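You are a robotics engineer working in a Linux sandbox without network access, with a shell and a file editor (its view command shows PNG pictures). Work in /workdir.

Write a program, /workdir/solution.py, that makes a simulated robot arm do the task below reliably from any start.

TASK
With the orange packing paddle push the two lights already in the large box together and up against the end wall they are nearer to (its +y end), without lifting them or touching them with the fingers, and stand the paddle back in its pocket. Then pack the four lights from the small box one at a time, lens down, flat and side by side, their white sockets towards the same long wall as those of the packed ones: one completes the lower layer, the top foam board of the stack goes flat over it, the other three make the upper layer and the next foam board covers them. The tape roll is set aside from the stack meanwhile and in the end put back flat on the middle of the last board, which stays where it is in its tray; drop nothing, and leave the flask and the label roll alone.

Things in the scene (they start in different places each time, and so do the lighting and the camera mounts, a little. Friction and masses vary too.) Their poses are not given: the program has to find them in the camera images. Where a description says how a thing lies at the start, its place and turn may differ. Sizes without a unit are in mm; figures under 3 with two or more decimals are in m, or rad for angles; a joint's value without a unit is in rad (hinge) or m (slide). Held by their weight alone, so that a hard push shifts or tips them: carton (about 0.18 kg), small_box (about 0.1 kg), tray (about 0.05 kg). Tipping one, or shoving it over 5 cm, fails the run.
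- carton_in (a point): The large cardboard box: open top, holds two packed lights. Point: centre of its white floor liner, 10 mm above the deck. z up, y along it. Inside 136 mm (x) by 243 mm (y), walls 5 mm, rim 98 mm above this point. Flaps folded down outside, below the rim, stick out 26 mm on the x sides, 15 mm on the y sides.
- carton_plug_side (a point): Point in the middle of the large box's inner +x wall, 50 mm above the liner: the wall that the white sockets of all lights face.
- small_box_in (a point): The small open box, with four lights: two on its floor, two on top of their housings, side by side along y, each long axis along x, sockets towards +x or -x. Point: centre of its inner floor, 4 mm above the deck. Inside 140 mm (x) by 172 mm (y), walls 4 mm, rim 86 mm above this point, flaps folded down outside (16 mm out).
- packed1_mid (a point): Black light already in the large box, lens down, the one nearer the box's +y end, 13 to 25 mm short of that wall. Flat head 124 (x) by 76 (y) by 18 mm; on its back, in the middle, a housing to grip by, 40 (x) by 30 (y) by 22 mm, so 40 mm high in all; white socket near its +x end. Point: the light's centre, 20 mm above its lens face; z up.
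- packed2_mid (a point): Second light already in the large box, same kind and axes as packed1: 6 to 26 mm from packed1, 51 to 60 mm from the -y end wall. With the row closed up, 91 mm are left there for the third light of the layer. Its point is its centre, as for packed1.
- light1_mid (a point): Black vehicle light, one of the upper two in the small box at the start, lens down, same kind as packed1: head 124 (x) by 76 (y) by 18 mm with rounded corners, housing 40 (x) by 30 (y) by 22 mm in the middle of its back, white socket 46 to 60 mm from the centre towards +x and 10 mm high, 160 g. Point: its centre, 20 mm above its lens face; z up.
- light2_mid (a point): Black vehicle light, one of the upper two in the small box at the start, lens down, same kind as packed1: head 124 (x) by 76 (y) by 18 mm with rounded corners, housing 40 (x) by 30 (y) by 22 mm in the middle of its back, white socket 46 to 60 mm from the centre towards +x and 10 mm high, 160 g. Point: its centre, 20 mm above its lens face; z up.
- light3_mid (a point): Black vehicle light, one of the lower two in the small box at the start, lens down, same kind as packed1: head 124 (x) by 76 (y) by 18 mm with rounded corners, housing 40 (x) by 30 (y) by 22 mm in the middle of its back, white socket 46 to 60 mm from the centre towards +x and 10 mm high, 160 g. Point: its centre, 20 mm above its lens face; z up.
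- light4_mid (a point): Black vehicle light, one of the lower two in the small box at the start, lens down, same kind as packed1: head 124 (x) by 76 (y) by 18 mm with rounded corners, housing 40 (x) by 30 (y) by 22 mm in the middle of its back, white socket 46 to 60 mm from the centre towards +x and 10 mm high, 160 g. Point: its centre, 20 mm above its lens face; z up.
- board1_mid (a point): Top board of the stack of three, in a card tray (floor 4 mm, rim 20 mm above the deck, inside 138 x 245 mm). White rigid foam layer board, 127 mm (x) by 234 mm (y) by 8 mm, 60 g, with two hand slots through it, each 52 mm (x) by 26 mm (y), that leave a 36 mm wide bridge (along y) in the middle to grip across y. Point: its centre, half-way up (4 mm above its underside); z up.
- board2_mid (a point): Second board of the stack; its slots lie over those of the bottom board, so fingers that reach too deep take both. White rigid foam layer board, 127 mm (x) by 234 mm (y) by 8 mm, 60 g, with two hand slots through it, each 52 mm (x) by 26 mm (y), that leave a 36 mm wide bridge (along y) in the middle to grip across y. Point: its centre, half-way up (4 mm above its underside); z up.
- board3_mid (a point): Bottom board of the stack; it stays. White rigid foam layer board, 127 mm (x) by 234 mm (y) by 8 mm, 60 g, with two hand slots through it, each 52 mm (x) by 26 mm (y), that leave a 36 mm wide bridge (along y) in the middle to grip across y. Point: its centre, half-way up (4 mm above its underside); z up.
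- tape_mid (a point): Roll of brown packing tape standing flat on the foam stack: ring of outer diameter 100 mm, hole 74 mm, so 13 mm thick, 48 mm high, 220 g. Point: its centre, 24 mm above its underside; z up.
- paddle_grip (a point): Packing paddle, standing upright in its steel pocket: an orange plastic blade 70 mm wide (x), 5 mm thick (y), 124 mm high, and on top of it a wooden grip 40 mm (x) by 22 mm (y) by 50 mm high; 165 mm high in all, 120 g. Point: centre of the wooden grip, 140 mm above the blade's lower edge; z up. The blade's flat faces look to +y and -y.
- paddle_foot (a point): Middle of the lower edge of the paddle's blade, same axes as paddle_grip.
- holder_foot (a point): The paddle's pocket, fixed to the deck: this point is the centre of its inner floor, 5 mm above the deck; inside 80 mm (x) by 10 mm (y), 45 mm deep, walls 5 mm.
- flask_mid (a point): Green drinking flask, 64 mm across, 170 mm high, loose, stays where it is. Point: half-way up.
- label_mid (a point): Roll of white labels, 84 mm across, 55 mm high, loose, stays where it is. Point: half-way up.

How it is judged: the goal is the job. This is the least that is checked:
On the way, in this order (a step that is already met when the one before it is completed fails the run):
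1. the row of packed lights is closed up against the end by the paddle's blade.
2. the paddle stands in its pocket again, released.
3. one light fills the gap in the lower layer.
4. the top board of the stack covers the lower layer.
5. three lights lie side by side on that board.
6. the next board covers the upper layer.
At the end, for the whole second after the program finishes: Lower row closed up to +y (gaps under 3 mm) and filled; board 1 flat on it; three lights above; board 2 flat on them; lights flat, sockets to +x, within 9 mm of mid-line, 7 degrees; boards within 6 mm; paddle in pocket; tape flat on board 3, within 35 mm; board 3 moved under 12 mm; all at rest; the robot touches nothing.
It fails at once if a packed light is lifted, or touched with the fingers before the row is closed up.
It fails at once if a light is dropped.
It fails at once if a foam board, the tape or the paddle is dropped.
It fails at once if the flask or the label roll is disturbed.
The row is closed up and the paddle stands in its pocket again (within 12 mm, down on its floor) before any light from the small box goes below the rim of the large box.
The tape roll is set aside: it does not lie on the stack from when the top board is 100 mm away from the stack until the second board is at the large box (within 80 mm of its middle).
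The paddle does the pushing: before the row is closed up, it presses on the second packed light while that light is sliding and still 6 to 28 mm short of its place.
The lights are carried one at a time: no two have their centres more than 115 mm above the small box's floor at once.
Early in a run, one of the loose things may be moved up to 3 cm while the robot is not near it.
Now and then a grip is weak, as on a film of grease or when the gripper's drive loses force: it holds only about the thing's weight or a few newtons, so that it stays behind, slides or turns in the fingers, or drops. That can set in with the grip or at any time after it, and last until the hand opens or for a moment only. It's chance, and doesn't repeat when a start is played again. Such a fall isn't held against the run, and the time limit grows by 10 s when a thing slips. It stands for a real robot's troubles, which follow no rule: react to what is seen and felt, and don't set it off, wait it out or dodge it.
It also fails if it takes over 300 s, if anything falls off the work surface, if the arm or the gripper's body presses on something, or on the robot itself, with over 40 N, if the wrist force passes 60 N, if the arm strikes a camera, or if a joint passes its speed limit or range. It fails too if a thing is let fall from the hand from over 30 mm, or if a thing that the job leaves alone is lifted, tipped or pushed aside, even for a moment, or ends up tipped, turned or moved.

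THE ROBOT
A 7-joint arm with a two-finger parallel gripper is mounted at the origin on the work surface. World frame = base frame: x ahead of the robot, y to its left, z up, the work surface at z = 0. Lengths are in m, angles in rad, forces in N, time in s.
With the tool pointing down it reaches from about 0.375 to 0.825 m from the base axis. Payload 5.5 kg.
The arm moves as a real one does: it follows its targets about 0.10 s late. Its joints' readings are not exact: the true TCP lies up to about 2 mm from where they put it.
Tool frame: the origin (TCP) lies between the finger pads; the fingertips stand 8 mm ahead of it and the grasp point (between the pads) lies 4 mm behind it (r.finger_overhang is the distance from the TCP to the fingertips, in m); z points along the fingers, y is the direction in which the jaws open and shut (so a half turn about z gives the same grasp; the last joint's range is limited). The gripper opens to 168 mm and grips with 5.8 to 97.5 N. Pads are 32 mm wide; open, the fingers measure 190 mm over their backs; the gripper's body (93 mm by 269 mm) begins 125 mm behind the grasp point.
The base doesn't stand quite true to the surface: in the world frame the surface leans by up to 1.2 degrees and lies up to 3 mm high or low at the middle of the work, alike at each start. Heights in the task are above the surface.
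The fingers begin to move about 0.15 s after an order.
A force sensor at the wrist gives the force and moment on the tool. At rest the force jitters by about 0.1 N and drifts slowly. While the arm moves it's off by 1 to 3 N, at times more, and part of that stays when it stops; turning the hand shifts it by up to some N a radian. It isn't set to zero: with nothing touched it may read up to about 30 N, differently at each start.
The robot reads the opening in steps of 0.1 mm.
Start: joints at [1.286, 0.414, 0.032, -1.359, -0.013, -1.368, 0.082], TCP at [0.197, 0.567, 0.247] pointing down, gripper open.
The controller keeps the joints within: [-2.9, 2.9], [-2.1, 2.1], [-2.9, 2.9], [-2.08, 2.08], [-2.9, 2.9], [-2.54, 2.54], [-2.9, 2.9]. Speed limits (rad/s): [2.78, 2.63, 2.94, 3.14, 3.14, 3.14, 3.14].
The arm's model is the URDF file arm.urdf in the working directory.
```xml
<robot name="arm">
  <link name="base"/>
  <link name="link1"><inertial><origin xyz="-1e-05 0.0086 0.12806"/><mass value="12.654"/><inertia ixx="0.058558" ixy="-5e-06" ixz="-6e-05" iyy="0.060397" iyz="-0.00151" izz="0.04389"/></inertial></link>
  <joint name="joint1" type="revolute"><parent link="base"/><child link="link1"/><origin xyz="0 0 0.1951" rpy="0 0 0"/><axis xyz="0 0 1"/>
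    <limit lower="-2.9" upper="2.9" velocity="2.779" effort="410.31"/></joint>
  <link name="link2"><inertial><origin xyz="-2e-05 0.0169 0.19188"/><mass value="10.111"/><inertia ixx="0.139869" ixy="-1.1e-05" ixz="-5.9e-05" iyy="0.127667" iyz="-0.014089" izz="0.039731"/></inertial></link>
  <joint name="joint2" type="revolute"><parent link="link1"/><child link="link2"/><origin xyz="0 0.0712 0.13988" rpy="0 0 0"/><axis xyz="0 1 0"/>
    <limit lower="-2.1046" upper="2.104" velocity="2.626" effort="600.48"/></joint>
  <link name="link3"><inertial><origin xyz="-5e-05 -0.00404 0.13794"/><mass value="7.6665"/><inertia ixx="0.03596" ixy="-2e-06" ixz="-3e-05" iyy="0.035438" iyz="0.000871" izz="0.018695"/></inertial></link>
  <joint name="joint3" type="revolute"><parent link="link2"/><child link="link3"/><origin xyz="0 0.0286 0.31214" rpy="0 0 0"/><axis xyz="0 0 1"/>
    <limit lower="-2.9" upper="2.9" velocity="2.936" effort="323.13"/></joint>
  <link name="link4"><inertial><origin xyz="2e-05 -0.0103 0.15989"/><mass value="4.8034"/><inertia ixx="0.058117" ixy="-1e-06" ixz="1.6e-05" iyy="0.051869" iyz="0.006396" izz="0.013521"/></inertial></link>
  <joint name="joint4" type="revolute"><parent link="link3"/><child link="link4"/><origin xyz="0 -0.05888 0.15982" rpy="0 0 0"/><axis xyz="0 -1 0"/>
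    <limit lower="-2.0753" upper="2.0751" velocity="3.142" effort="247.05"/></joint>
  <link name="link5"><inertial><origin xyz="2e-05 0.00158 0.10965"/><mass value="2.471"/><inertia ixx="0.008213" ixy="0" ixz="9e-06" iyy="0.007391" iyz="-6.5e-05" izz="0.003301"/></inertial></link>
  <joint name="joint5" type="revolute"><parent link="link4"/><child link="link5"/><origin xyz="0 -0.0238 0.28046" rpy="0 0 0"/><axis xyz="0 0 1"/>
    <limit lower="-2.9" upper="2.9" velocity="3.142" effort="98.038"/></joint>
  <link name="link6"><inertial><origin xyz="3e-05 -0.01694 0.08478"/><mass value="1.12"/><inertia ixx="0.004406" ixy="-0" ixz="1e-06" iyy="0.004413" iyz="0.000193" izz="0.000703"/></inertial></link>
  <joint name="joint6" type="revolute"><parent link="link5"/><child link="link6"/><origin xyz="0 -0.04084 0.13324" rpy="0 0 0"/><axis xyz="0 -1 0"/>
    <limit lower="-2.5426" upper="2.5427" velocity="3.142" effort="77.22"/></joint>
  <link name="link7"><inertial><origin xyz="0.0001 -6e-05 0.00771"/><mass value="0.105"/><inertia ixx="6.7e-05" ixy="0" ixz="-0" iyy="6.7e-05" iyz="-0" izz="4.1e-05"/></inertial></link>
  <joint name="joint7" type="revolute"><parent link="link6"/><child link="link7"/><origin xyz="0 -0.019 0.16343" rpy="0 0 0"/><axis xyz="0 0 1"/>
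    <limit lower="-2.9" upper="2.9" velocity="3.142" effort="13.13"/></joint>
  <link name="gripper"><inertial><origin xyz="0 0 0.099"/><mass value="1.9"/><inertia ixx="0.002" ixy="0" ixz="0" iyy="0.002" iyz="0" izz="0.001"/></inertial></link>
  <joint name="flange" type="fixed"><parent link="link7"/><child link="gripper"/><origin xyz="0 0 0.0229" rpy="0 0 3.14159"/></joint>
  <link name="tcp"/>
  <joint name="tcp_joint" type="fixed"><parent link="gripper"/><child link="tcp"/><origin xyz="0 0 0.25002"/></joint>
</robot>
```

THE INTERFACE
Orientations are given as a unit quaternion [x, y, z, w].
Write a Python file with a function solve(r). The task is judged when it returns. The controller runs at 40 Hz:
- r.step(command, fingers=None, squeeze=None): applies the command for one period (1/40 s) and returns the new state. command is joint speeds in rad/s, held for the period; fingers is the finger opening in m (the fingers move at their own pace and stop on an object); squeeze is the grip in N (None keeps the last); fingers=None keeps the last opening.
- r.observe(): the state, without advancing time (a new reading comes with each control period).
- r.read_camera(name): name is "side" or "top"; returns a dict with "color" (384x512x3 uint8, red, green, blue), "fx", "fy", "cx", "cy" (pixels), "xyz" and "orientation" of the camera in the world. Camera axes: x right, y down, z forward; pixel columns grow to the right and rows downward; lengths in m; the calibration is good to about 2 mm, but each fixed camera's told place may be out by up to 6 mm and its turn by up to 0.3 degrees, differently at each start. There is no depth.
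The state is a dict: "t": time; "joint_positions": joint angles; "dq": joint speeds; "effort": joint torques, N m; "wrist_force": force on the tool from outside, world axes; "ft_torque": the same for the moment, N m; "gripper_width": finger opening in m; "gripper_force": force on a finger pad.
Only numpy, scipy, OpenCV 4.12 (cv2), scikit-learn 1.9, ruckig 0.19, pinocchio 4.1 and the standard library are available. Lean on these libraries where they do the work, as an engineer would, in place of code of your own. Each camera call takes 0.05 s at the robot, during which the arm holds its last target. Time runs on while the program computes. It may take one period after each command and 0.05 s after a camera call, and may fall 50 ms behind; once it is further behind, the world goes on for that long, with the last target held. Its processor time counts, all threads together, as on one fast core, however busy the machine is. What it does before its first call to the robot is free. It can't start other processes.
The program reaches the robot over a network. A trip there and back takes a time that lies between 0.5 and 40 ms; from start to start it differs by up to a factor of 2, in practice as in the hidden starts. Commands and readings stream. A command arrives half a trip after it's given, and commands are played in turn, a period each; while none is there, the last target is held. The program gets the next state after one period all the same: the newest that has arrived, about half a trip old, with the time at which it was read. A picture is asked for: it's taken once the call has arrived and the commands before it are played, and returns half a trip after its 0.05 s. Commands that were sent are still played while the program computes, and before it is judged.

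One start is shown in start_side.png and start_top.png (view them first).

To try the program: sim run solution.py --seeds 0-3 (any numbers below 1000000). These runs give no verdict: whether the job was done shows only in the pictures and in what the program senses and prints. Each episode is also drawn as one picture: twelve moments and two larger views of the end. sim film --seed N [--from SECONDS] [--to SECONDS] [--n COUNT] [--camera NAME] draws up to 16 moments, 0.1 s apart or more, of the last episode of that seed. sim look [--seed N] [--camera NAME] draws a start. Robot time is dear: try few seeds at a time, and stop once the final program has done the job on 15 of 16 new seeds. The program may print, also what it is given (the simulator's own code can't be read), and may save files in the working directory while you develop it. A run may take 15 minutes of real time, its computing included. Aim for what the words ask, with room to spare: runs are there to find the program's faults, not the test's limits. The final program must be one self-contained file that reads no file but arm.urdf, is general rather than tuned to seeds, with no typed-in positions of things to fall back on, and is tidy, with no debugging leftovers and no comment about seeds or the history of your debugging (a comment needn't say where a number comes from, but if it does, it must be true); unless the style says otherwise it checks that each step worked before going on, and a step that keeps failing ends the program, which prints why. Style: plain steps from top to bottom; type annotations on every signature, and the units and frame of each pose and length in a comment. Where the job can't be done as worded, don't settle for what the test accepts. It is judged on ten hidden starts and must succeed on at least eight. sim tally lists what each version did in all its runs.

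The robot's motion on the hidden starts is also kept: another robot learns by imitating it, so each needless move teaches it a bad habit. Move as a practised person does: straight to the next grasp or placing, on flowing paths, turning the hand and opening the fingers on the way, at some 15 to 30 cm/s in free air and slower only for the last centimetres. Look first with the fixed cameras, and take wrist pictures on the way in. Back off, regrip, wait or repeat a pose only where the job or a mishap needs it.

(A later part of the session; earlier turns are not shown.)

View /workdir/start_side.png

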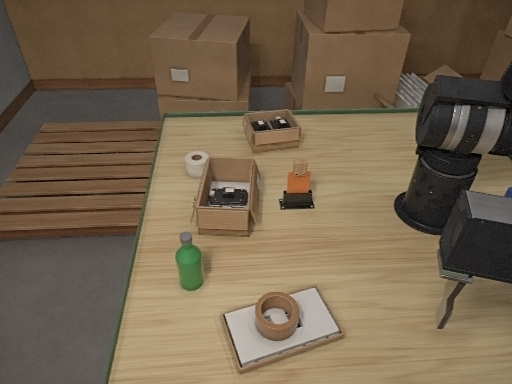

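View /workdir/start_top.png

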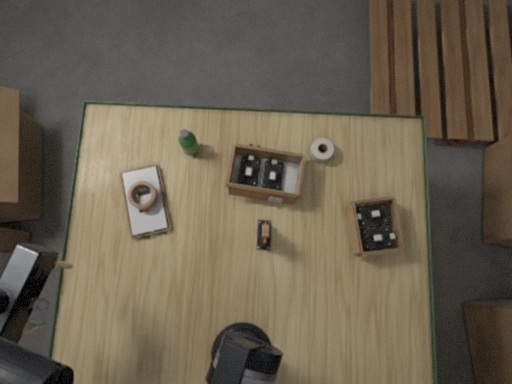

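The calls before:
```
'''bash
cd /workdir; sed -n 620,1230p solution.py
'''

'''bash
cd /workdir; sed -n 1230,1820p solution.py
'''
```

```text
STICTION = 0.0012  # m: the joints stick, so to ease a contact the hand is ordered this far away from it
ELBOW_LIMIT = -2.06  # rad: joint 4 stops a little short of its range

# Cylinders that enclose the links: joint, axis, the two ends (m, in that joint's frame), radius (m).
LINKS = (("joint3", 2, (0, 0, -0.300), (0, 0, 0.100), 0.100),
         ("joint4", 1, (0, -0.045, 0), (0, 0.165, 0), 0.115),
         ("joint4", 2, (0, -0.024, 0), (0, -0.024, 0.200), 0.045),
         ("joint4", 2, (0, -0.024, 0.150), (0, -0.024, 0.330), 0.056),
         ("joint5", 2, (0, 0, 0), (0, 0, 0.130), 0.045),
         ("joint6", 1, (0, -0.030, 0), (0, 0.118, 0), 0.054),
         ("joint6", 2, (0, -0.019, 0), (0, -0.019, 0.186), 0.035))


class Mishap(Exception):
    """Something went wrong that another try may mend."""


class Bump(Mishap):
    """The hand, or what it holds, met something."""


class Slip(Mishap):
    """The fingers do not hold the thing, or no longer do."""


class WeakGrip(Mishap):
    """The grip lost its force before the thing had left its place."""


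def profile(length: float, speed: float, first: float = 0.0, last: float = 0.0) -> Array:
    """Distance (m) covered after each period of a smooth move with given top, first and last speeds."""
    if length < 1e-6:
        return np.array([length])
    move, trajectory = ruckig.InputParameter(1), ruckig.Trajectory(1)
    move.current_position, move.current_velocity = [0.0], [first]
    move.target_position, move.target_velocity = [length], [last]
    move.max_velocity, move.max_acceleration, move.max_jerk = [speed], [ACCELERATION], [JERK]
    ruckig.Ruckig(1).calculate(move, trajectory)
    times = np.linspace(0.0, trajectory.duration, int(trajectory.duration / PERIOD) + 2)[1:]
    return np.array([trajectory.at_time(t)[0][0] for t in times])


def stroke(change: ArrayLike, speed: float) -> Array:
    """The change of pose so far (m and rad, deck frame) in each period of a straight move."""
    length = max(np.linalg.norm(change[:3]), abs(change[3]) * speed / TURN_SPEED, 1e-9)
    return np.outer(profile(length, speed) / length, change)


def vertical(heights: Array) -> Array:
    """Changes of height (m) as changes of pose."""
    return np.outer(heights, (0.0, 0.0, 1.0, 0.0))


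def overlay(path: Array, changes: Array, start: int) -> Array:
    """A path, one deck-frame pose per period, with a stroke added to it from the given period on."""
    periods = np.arange(max(len(path), start + len(changes)))
    added = changes[np.clip(periods - start, 0, len(changes) - 1)] * (periods >= start)[:, None]
    return path[np.minimum(periods, len(path) - 1)] + added


def arch(start: Array, goal: Array, floor: Callable[[Array], Array], sink_speed: float, creep: float,
         last: float) -> Array:
    """A path between deck-frame poses: up, across and down, overlapping as far as obstacles allow.

    `floor` gives the least height (m) for each of some poses. The path bends round a tall thing if
    that lets it stay lower. It slows down `creep` (m) above the goal and arrives at `last` (m/s).
    """
    change = (goal - start) * (1, 1, 0, 1)
    straight = stroke(change, TRAVEL_SPEED)
    progress = straight @ change / max(change @ change, 1e-12)
    bow = np.outer(np.sin(np.pi * progress), (-change[1], change[0], 0.0, 0.0))
    bend = min(np.linspace(-0.15, 0.15, 7), key=lambda b: floor(start + straight + b * bow).max() + 0.2 * abs(b))
    across = straight + bend * bow
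    least = floor(start + across)
    summit = max(least.max() + 0.03, start[2], goal[2] + creep + 0.01)
    up = start + vertical(profile(summit - start[2], LIFT_SPEED))
    fast = profile(summit - goal[2] - creep, sink_speed, last=CREEP_SPEED)
    down = vertical(-np.r_[fast, fast[-1] + profile(creep, CREEP_SPEED, CREEP_SPEED, last)])

    def clears(path: Array, first: int) -> bool:
        return bool((path[first:first + len(across), 2] >= least).all())

    leave = next(i for i in range(len(up) + 1) if clears(overlay(up, across, i), i))
    over = overlay(up, across, leave)
    sink = next(i for i in range(max(len(up) - 8, 0), len(over) + 1) if clears(overlay(over, down, i), leave))
    return overlay(over, down, sink)


class Arm:
    """Streams hand poses to the robot and watches the wrist force and the grip."""

    def __init__(self, robot: Any) -> None:
        self.robot = robot
        self.model = pin.buildModelFromUrdf("arm.urdf")
        self.data, self.frame = self.model.createData(), self.model.getFrameId("tcp")
        self.state = robot.observe()
        self.target = np.array(self.state["joint_positions"])  # rad, the joint angles last ordered
        self.pose = self.measured()  # the hand's pose last ordered, deck frame
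        self.lean = pin.log3(self.fingertips(self.target).rotation @ turn(self.pose[3]).T)  # rad, at the start
        self.forces = [np.array(self.state["wrist_force"])]  # N, base frame, the latest last
        self.opening = self.state["gripper_width"]  # m, as ordered
        self.squeeze = 15.0  # N, as ordered
        self.grip_width: float | None = None  # m, the opening that was felt on what is held
        self.weakened = False  # whether this grip has lost force or been prised open at some time
        self.deepest = 0.0  # m above the deck, the lowest that the hand came in the last halt

    def fingertips(self, joints: Array) -> pin.SE3:
        """The hand's frame, with z up, in the deck frame, for some joint angles (rad)."""
        pin.framesForwardKinematics(self.model, self.data, joints)
        tip = pin.SE3(np.diag([1.0, -1.0, -1.0]), np.array([0.0, 0.0, self.robot.finger_overhang]))
        return DECK.actInv(self.data.oMf[self.frame] * tip)

    def measured(self) -> Array:
        """The hand's deck-frame pose by the joint readings."""
        joints = np.array(self.state["joint_positions"])
        frame, near = self.fingertips(joints), joints[0] - joints[6]
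        return np.r_[frame.translation, near + wrap(bearing(frame.rotation[:, 0]) - near)]

    def links(self) -> Iterator[Array]:
        """For each link, points (m, deck frame) whose hull encloses it."""
        pin.forwardKinematics(self.model, self.data, np.array(self.state["joint_positions"]))
        for joint, axis, one_end, other_end, radius in LINKS:
            frame = DECK.actInv(self.data.oMi[self.model.getJointId(joint)])
            rim = np.insert(disc(2 * radius), axis, 0.0, axis=1)
            yield np.vstack([rim + one_end, rim + other_end]) @ frame.rotation.T + frame.translation

    def step(self, pose: Array) -> None:
        """Order a deck-frame pose for the next period.

        Joint 3 is not needed and stays as it is. Where the elbow can fold no further, the hand leans.
        """
        self.lean = 0.9 * self.lean
        joints, wanted = self.target.copy(), pin.exp3(self.lean) @ turn(pose[3])
        free, weights = [0, 1, 3, 4, 5, 6], np.repeat([1.0, 0.01], 3)
        for _ in range(4):
            frame = self.fingertips(joints)
            error = np.r_[DECK.rotation @ (pose[:3] - frame.translation),
                          DECK.rotation @ pin.log3(wanted @ frame.rotation.T)]
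            jacobian = pin.computeFrameJacobian(self.model, self.data, joints, self.frame, pin.LOCAL_WORLD_ALIGNED)
            joints[free] += np.linalg.lstsq(weights[:, None] * jacobian[:, free], weights * error)[0]
            if joints[3] < ELBOW_LIMIT:
                joints[3], free = ELBOW_LIMIT, [0, 1, 4, 5, 6]
        speeds = (joints - self.target) / PERIOD
        if ((np.abs(joints) > self.model.upperPositionLimit - 0.005).any() or np.linalg.norm(error[3:]) > 0.15
                or (np.abs(speeds) > 0.9 * self.model.velocityLimit).any()):
            raise Failure(f"the pose {pose.round(3)} is out of reach")
        self.state = self.robot.step(speeds, fingers=self.opening, squeeze=self.squeeze)
        self.target, self.pose = joints, pose
        self.forces = self.forces[-39:] + [np.array(self.state["wrist_force"])]
        if self.grip_width is not None:
            prised = self.state["gripper_width"] > self.grip_width + 0.003
            self.weakened |= prised or self.state["gripper_force"] < 0.6 * self.squeeze

    def wait(self, seconds: float) -> None:
        for _ in range(round(seconds / PERIOD)):
            self.step(self.pose)

    def force_change(self, periods: int) -> Array:
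        """The wrist force now, less its median over the last periods (N, base frame)."""
        return self.forces[-1] - np.median(self.forces[-periods:], axis=0)

    def halt(self) -> None:
        """Stop where the hand is, yielding to any force. The order runs ahead, so it is drawn back."""
        push = self.force_change(20)
        start, here = self.pose, self.measured() + np.r_[STICTION * push / max(np.linalg.norm(push), BUMP_FORCE), 0.0]
        periods = int(np.linalg.norm((here - start) * (1, 1, 1, 0.3)) / 0.012) + 1
        self.deepest = here[2]
        for period in range(1, periods + 11):
            self.step(start + min(period / periods, 1.0) * (here - start))
            self.deepest = min(self.deepest, self.measured()[2])
        del self.forces[:-1]

    def check_grip(self) -> None:
        """Stop if the fingers have closed past what they held."""
        if self.grip_width is not None and self.state["gripper_width"] < self.grip_width - 0.003:
            self.grip_width = None
            self.halt()
            raise Slip("it slipped out of the fingers")

    def follow(self, path: Array, opening: float | None = None) -> None:
        """Follow deck-frame poses. The fingers go to `opening` (m) once the hand has risen clear."""
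        for before, pose in zip(np.vstack([self.pose, path]), path):
            rising = pose[2] > before[2] and apart(pose, path[0]) < 0.002
            if opening is not None and not rising:
                self.opening = opening
            weak_before = self.weakened
            self.step(pose)
            if rising and pose[2] < path[0, 2] + 0.012:
                del self.forces[:-1]  # a load that comes off is no bump
            if np.linalg.norm(self.force_change(20)) > BUMP_FORCE:
                self.halt()
                raise Bump("the hand met something")
            self.check_grip()
            if rising and self.weakened and not weak_before:
                self.halt()
                self.check_grip()
                raise WeakGrip("the grip lost its force")

    def move_to(self, pose: Array, speed: float) -> None:
        """Go straight to a deck-frame pose at a speed (m/s)."""
        self.follow(self.pose + stroke(pose - self.pose, speed))

    def touch_down(self, depth: float) -> bool:
        """Sink slowly, by `depth` (m) at most; return whether the hand or its load met something."""
        lowest = self.pose[2] - depth
        while self.force_change(12)[2] < TOUCH_FORCE:
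            if self.pose[2] <= lowest:
                return False
            self.step(np.r_[self.pose[:2], max(self.pose[2] - TOUCH_SPEED * PERIOD, lowest), self.pose[3]])
            self.check_grip()
        self.step(np.r_[self.pose[:2], self.measured()[2] + STICTION, self.pose[3]])
        return True

    def settle_fingers(self) -> None:
        """Wait until the fingers have reached their opening or press on something."""
        for _ in range(round(1.5 / PERIOD)):
            before = self.state["gripper_width"]
            self.step(self.pose)
            width = self.state["gripper_width"]
            pressing = self.opening < width and self.state["gripper_force"] > 1.0
            if abs(width - self.opening) < 0.001 or (pressing and abs(width - before) < 0.00015):
                break
        del self.forces[:-1]


# ---------------------------------------------------------------------------------------------
# The scene: where the things are, and the cameras' calibration
# ---------------------------------------------------------------------------------------------

PLAN_CELL = 0.004  # m
PLAN = np.stack(np.mgrid[0.2:0.9:PLAN_CELL, -0.62:0.62:PLAN_CELL], axis=-1)  # x, y within reach, deck frame
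MOUNT_DOUBT = np.tile([0.003] * 3 + [np.radians(0.15)] * 3, 2)  # m, rad: of the cameras' told places and turns
BODY_SWAY = 0.0008  # m: seen from the base, the hand's body stands this far left of the fingers
JUMP = 0.008  # m: a thing that is seen farther than this from where it was has been moved


@dataclass
class Sighting:
    """A point seen by both cameras, or a known point seen by one, for the calibration."""
    pixels: dict[str, Array]
    point: Array  # m, deck frame
    covariance: Array  # m^2, of x and y in the deck frame


@dataclass
class Fit:
    """Where one view puts a thing."""
    view: View
    pose: Array  # deck frame
    covariance: Array  # of x, y and yaw
    pixel: Array  # of the thing's middle


def merged(fits: Sequence[Fit], before: Array) -> Array:
    """One deck-frame pose from one or two fits. Where two disagree, the pose held before decides."""
    if len(fits) == 1:
        return fits[0].pose
    first, second = fits
    gap, total = (second.pose - first.pose)[[0, 1, 3]], first.covariance + second.covariance
    if gap[:2] @ np.linalg.solve(total[:2, :2], gap[:2]) < 2.5 ** 2:
        return first.pose + np.insert(first.covariance @ np.linalg.solve(total, gap), 2, 0.0)
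    return np.median([first.pose, second.pose, before], axis=0) if apart(first.pose, before) < JUMP else first.pose


def blank_out(mask: Array, camera: Camera, solids: Iterable[Array]) -> Array:
    """A mask zeroed behind convex solids, each given by points (m, deck frame)."""
    mask = mask.copy()
    for points in solids:
        cv2.fillConvexPoly(mask, cv2.convexHull(camera.project(points).round().astype(np.int32)), 0.0)
    return mask


def deck_brightness(image: Array, clear: Array, camera: Camera) -> np.float32:
    """The median grey level of the clear part of the deck in a picture."""
    column, row = camera.project(np.insert(PLAN[35:150:6, 30:-30:8].reshape(-1, 2), 2, 0.0, axis=1)).T
    deck = np.clip(row, 0, clear.shape[0] - 1).astype(int), np.clip(column, 0, clear.shape[1] - 1).astype(int)
    return np.float32(np.median(image[deck][clear[deck] > 0].mean(axis=1)))


class Scene:
    """The things on the deck, the latest pictures, and what is known of the cameras' errors."""

    def __init__(self, arm: Arm) -> None:
        self.arm = arm
        self.things: list[Thing] = []
        self.held: Thing | None = None
        self.told: dict[str, Camera] = {}  # the cameras as the robot reports them
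        self.errors = {"top": np.zeros(6), "side": np.zeros(6)}  # as for Camera.corrected
        self.sightings: list[Sighting] = []
        self.views: dict[str, View] = {}
        self.clear_of_links: dict[str, Array] = {}
        self.body = np.zeros(4)  # the deck-frame pose of the hand's body in the latest pictures
        self.fresh: set[Thing] = set()  # located in the latest pictures

    def add(self, name: str, shape: Shape, pose: Array, holder: Thing | None = None) -> Thing:
< truncated lines 296-346 >
...) == [name] for s in self.sightings) < 3:
            snap(view, scene, [hand], 0.01)
        covariance = refine(view, scene, [hand], 6)[0]
        if abs(hand.pose[3] - self.body[3]) < 0.04:
            self.sightings.append(Sighting({name: view.camera.project(hand.middle)}, self.body[:3], covariance[:2, :2]))

    def calibrate(self, cameras: Sequence[str] = ("top", "side")) -> None:
        """Sight the hand, solve for the camera errors from all sightings, and correct the poses."""
        for name in cameras:
            self.sight_hand(name)
        points = np.array([s.point for s in self.sightings])
        weights = np.linalg.inv(np.linalg.cholesky([s.covariance for s in self.sightings]))
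        pixels = {n: np.array([s.pixels.get(n, c.centre) for s in self.sightings]) for n, c in self.told.items()}
        signs = {n: np.array([[(n in s.pixels) * sign] for s in self.sightings]) for n, sign in zip(pixels, (1, -1))}

        def errors_of(scaled: Array) -> dict[str, Array]:
            return dict(zip(self.errors, (scaled * MOUNT_DOUBT).reshape(2, 6)))

        def misfit(scaled: Array) -> Array:
            gaps = sum(signs[n] * (self.told[n].corrected(error).point(pixels[n], points[:, 2]) - points)
                       for n, error in errors_of(scaled).items())
            return np.r_[np.einsum("nij,nj->ni", weights, gaps[:, :2]).ravel(), scaled]

        solution = np.concatenate(list(self.errors.values())) / MOUNT_DOUBT
        for loss, scale in (("soft_l1", 1.5), ("cauchy", 2.5)):
            solution = least_squares(misfit, solution, loss=loss, f_scale=scale, max_nfev=10, ftol=1e-3).x
        self.errors, before = errors_of(solution), self.views["top"].camera
        for name, view in self.views.items():
            view.camera = self.told[name].corrected(self.errors[name])
        for thing in self.standing():
            thing.pose[:2] = self.views["top"].camera.point(before.project(thing.middle), thing.middle[2])[:2]

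    def refresh(self, thing: Thing) -> None:
        """Locate a thing, with its holder and all that shows in it, unless that is done already."""
        base = thing.holder or thing
        if base not in self.fresh:
            self.fresh.add(base)
            self.locate(base)

    def locate(self, base: Thing, pair: bool = False) -> None:
        """Find a thing again in the latest pictures, and those of its contents that show.

        With `pair`, the cameras may disagree, and what each saw is kept for the calibration.
        """
        scene, group, loose = self.standing(), [base, *self.contents(base)], self.showing(base)
        movers = [base, *loose]
        shares = {v: dict(zip(movers, shares_seen(v, scene, [group] + [[t] for t in loose])))
                  for v in self.views.values()}
        views = sorted((v for v in shares if shares[v][base] > 0.35),
                       key=lambda v: -min(shares[v][base], 1.0) - 0.3 * (v.name == "top"))
        before = {t: t.pose.copy() for t in movers}
        for thing in movers:
            thing.match = np.nan
        if views and not pair:
            self.track(group, views, 0.04)
            for thing in loose:
                if showing_it := [v for v in views if shares[v][thing] > 0.5]:
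                    self.track([thing], showing_it, 0.035 if thing.shape is TAPE else 0.012)
                    thing.guessed = False

        riders = {t: relative(t.pose, base.pose) for t in group if t not in movers}
        fits: dict[Thing, list[Fit]] = {}
        for view in views:
            if fits and pair:
                snap(view, scene, group, 0.02)
            elif fits and apart(base.pose, before[base]) < JUMP:
                base.pose = (base.pose + before[base]) / 2  # so as not to hand on the first view's error
            seen = [t for t in movers if shares[view][t] > 0.3]
            for thing, covariance in zip(seen, refine(view, scene, seen)):
                fit = Fit(view, thing.pose.copy(), covariance, view.camera.project(thing.middle))
                fits.setdefault(thing, []).append(fit)
                if thing.facing < 2.0 and not thing.guessed:
                    thing.facing += socket_evidence(view, scene, thing)
        for thing, own in fits.items():
            thing.pose = own[0].pose if pair else merged(own, before[thing])
            if pair and len(own) == 2 and thing.shape not in (TRAY, PADDLE):
                covariance = (own[0].covariance + own[1].covariance)[:2, :2]
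                self.sightings.append(Sighting({f.view.name: f.pixel for f in own}, thing.middle, covariance))
            self.face_right_way(thing, own[0].view)
        for thing, offset in riders.items():
            thing.pose = shifted(base.pose, *offset)

    def track(self, group: list[Thing], views: list[View], reach: float) -> None:
        """Bring things to the pixel where they are, up to `reach` (m) away. A jump has to be clear."""
        scene, first, before = self.standing(), group[0], [t.pose for t in group]

        def mismatch(poses: list[Array]) -> float:
            for thing, pose in zip(group, poses):
                thing.pose = pose
            return 1 - float(np.mean([snap(view, scene, group, 0.002) for view in views[::-1]]))

        first.match = snap(views[0], scene, group, reach)
        if apart(first.pose, before[0]) > JUMP:
            snap(views[0], scene, group, 0.01, np.linspace(-0.24, 0.24, 9))
            after = [t.pose for t in group]
            first.match = 1 - mismatch(after if mismatch(after) < min(0.8 * mismatch(before), 0.6) else before)
        if first.missing and views[0].name == "side":
            first.match = np.nan  # the side view shows too much shade to tell that a thing is gone

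    def face_right_way(self, thing: Thing, view: View) -> None:
        """Turn a light's pose half round if the evidence has come to speak against it."""
        if thing.facing < 0:
            thing.pose, thing.facing = end_for_end(thing.pose), -thing.facing
            refine(view, self.standing(), [thing])


# ---------------------------------------------------------------------------------------------
# Searching for things: all of them at the start, and one that has fallen
# ---------------------------------------------------------------------------------------------

@dataclass
class Kit:
    """The things of the task by name."""
    carton: Thing
    packed: list[Thing]  # the one nearer the carton's +y end first
    small_box: Thing
    tray: Thing
    boards: list[Thing]  # from the top down
    tape: Thing
    pocket: Thing
    paddle: Thing
    flask: Thing
    label_roll: Thing
    inland: Array  # x, y (m, deck frame) of spots well away from the deck's edge


def plan_of(view: View, z: float) -> Array:
    """The picture as it would look from straight above, for things at height z (m) above the deck."""
    pixels = view.camera.project(np.dstack([PLAN, np.full(PLAN.shape[:2], z)]))
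    return cv2.remap(view.image * view.clear[..., None], pixels.astype(np.float32), None, cv2.INTER_LINEAR)


def peaks(score: Array, count: int = 1, spacing: int = 14) -> list[tuple[int, int]]:
    """The cells of the highest peaks of a score over the plan, at least `spacing` cells apart."""
    found, score = [], score.astype(np.float32)
    for _ in range(count):
        column, row = cv2.minMaxLoc(score)[3]
        found.append((row, column))
        cv2.circle(score, (column, row), spacing, -10.0, -1)
    return found


def at_height(view: View, pose: Array, height: float, z: float) -> Array:
    """The deck-frame pose at z (m) of a thing of some height (m) whose top shows as at a given pose."""
    pixel = view.camera.project(pose[:3] + (0.0, 0.0, height))
    return np.r_[view.camera.point(pixel, z + height)[:2], z, pose[3]]


def light_poses(top: View, z: float, count: int) -> list[Array]:
    """Rough deck-frame poses at z (m) of white labels in black surroundings, the likeliest first."""
    plan = plan_of(top, z + LIGHT_HEIGHT)
    ring = (np.abs(np.hypot(*np.mgrid[-7:8, -7:8]) - 6.25) < 0.75).astype(np.uint8)
    score = cv2.blur(plan[..., 2], (3, 3)) - cv2.dilate(cv2.blur(plan[..., 0], (2, 2)), ring)
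    merits = {}
    for cell in peaks(score, count, 8):
        trial = Thing("light", LIGHT, np.r_[PLAN[cell], z, 0.0])
        merits[trial] = snap(top, [trial], [trial], 0.008, turns(2 * np.pi, 12)) + score[cell] / 2
    return [t.pose for t in sorted(merits, key=merits.get, reverse=True)]


def board_poses(top: View, z: float, allowed: Array) -> list[Array]:
    """Rough deck-frame poses at z (m) of the three best board-shaped white patches in allowed cells."""
    plan = plan_of(top, z + BOARD_HEIGHT)
    white = ((plan[..., 2] > 0.88 * plan[..., 0]) & (plan[..., 2] > 0.7) & allowed).astype(np.uint8)
    yaws, cells = turns(np.pi, 30), np.dstack(np.mgrid[-34:35, -34:35]) * PLAN_CELL
    kernels = [Thing("board", BOARD, np.array([0, 0, 0, yaw])).distance(cells) == 0 for yaw in yaws]
    cover = np.dstack([cv2.filter2D(white, cv2.CV_32F, k / k.sum(), borderType=cv2.BORDER_CONSTANT) for k in kernels])
    return [np.r_[PLAN[cell], z, yaws[np.argmax(cover[cell])]] for cell in peaks(cover.max(axis=2), 3, 25)]


def tape_poses(top: View, z: float, allowed: Array) -> list[Array]:
    """Rough deck-frame poses at z (m) of the three clearest brown rings in the allowed cells."""
    plan = plan_of(top, z + TAPE_HEIGHT)
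    off_ring = np.abs(np.hypot(*np.mgrid[-16:17, -16:17]) * PLAN_CELL - 0.0435)  # m
    ring, beside = off_ring < 0.005, np.abs(off_ring - 0.016) < 0.005
    brown = np.minimum((plan[..., 0] - plan[..., 1]) / (plan[..., 0] + 0.1), 0.2)
    score = cv2.filter2D(brown, -1, ring / ring.sum() - 0.5 * beside / beside.sum())
    return [np.r_[PLAN[cell], z, 0.0] for cell in peaks(np.where(allowed, score, -1.0), 3)]


def expect(match: float, least: float, name: str) -> None:
    if not match >= least:
        raise Failure(f"cannot find the {name} in the pictures")


def find_boxes(scene: Scene) -> tuple[Thing, Thing]:
    """Find the two pairs of lights that show, and the box round each pair."""
    top = scene.views["top"]

    def side_by_side(first: Array, second: Array, z: float) -> list[Array]:
        """Two lights' deck-frame poses at z (m), turned so that the first lies to the +y side."""
        labels = [at_height(top, shifted(p, x=LABEL_OFFSET), LIGHT_HEIGHT, z) for p in (first, second)]
        yaw = bearing(labels[0] - labels[1]) - np.pi / 2
        return [shifted(np.r_[label[:3], yaw], x=-LABEL_OFFSET) for label in labels]

    def carton_round(first: Array, second: Array) -> list[Thing]:
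        poses = side_by_side(first, second, CARTON_FLOOR)
        carton = Thing("carton", CARTON, shifted(poses[1], y=0.028, z=-CARTON_FLOOR))  # by the task's gaps
        return [carton] + [Thing("packed light", LIGHT, pose, carton) for pose in poses]

    def small_box_round(first: Array, second: Array) -> list[Thing]:
        poses = side_by_side(first, second, BOX_FLOOR + LIGHT_HEIGHT)
        box = Thing("small box", SMALL_BOX, np.mean(poses, axis=0) * (1, 1, 0, 1))
        upper = [Thing("light", LIGHT, pose, box, facing=0.0) for pose in poses]
        for light in upper:
            snap(top, [box, *upper], [light], 0.010, (0.0, np.pi))
        lower = [Thing("light", LIGHT, shifted(t.pose, z=-LIGHT_HEIGHT), box, guessed=True, facing=0.0) for t in upper]
        return [box, *upper, *lower]

    pairs = sorted(combinations(light_poses(top, 0.025, 6)[:4], 2), key=lambda pair: apart(*pair))[:2]
    cartons = [carton_round(*pair[::order]) for pair in pairs for order in (1, -1)]
    matches = [snap(top, group, group, 0.004) for group in cartons]
    expect(max(matches), 0.5, "carton")
    with_carton = cartons[np.argmax(matches)]
    with_box = small_box_round(*pairs[1 - np.argmax(matches) // 2])
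    expect(snap(top, with_box, with_box, 0.004), 0.5, "small box")
    scene.things += with_carton + with_box
    return with_carton[0], with_box[0]


def find_stack(scene: Scene) -> tuple[Thing, list[Thing], Thing]:
    """Find the large white patch of the top board, with the tray under it and the tape on it."""
    top, z = scene.views["top"], TRAY_FLOOR + 2 * BOARD_HEIGHT  # m above the deck
    outside_boxes = np.min([t.distance(PLAN) for t in scene.things], axis=0) > 0
    pose = board_poses(top, z, outside_boxes)[0]
    tray = scene.add("tray", TRAY, shifted(pose, z=-z))
    boards = [scene.add("board", BOARD, shifted(pose, z=-level * BOARD_HEIGHT), tray) for level in range(3)]
    tape = scene.add("tape", TAPE, tape_poses(top, boards[0].top, tray.distance(PLAN) == 0)[0], tray)
    expect(snap(top, scene.things, [tray, tape, *boards], 0.008, np.linspace(-0.06, 0.06, 5)), 0.5, "stack of boards")
    return tray, boards, tape


def find_paddle(scene: Scene) -> tuple[Thing, Thing]:
    """Find the orange blade in the side picture, then the paddle and its pocket in the top one."""
    plan = plan_of(scene.views["side"], 0.09)
    orange = cv2.blur((plan[..., 0] - plan[..., 1]) / (plan[..., 0] + 0.1), (15, 11))
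    pocket = scene.add("pocket", POCKET, np.r_[PLAN[peaks(orange)[0]], 0.0, 0.0])
    paddle = scene.add("paddle", PADDLE, shifted(pocket.pose, z=POCKET_FLOOR), pocket)
    expect(snap(scene.views["top"], scene.things, [pocket, paddle], 0.04, turns(np.pi, 15)), 0.45, "paddle")
    return pocket, paddle


def find_bystanders(scene: Scene) -> tuple[Thing, Thing]:
    """Find the flask by its green, and the label roll by a search of the whole deck."""
    top = scene.views["top"]
    plan = plan_of(top, 0.06)
    green = cv2.blur(plan[..., 1] - plan[..., 0], (9, 9))
    flask = scene.add("flask", FLASK, np.r_[PLAN[peaks(green)[0]], 0.0, 0.0])
    expect(snap(top, scene.things, [flask], 0.04), 0.4, "flask")
    label_roll = scene.add("label roll", LABEL_ROLL, np.r_[PLAN.mean(axis=(0, 1)), 0.0, 0.0])
    expect(snap(top, [label_roll], [label_roll], 0.6), 0.6, "label roll")
    return flask, label_roll


def inland_spots(top: View) -> Array:
    """A grid of x, y (m, deck frame) within easy reach and well inside the wood-coloured deck."""
    cell, margin = 0.01, 0.11  # m
    grid = np.dstack(np.mgrid[0.0:0.9:cell, -0.75:0.75:cell])
    pixels = top.camera.project(np.insert(grid, 2, 0.0, axis=2)).astype(np.float32)
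    red, _, blue = cv2.split(cv2.remap(cv2.blur(top.image, (3, 3)), pixels, None, cv2.INTER_LINEAR))
    wood = cv2.morphologyEx(((blue < 0.85 * red) & (red > 0.7)).astype(np.uint8), cv2.MORPH_OPEN, np.ones((7, 7)))
    edge = max(cv2.findContours(wood, cv2.RETR_EXTERNAL, cv2.CHAIN_APPROX_SIMPLE)[0], key=cv2.contourArea)
    deck = np.pad(cv2.fillConvexPoly(np.zeros_like(wood), cv2.convexHull(edge), 1), 1)
    inland = cv2.distanceTransform(deck, cv2.DIST_L2, 5)[1:-1, 1:-1] * cell > margin
    radius = np.linalg.norm(grid, axis=2)
    return grid[inland & (radius > 0.455) & (radius < 0.765)]
```

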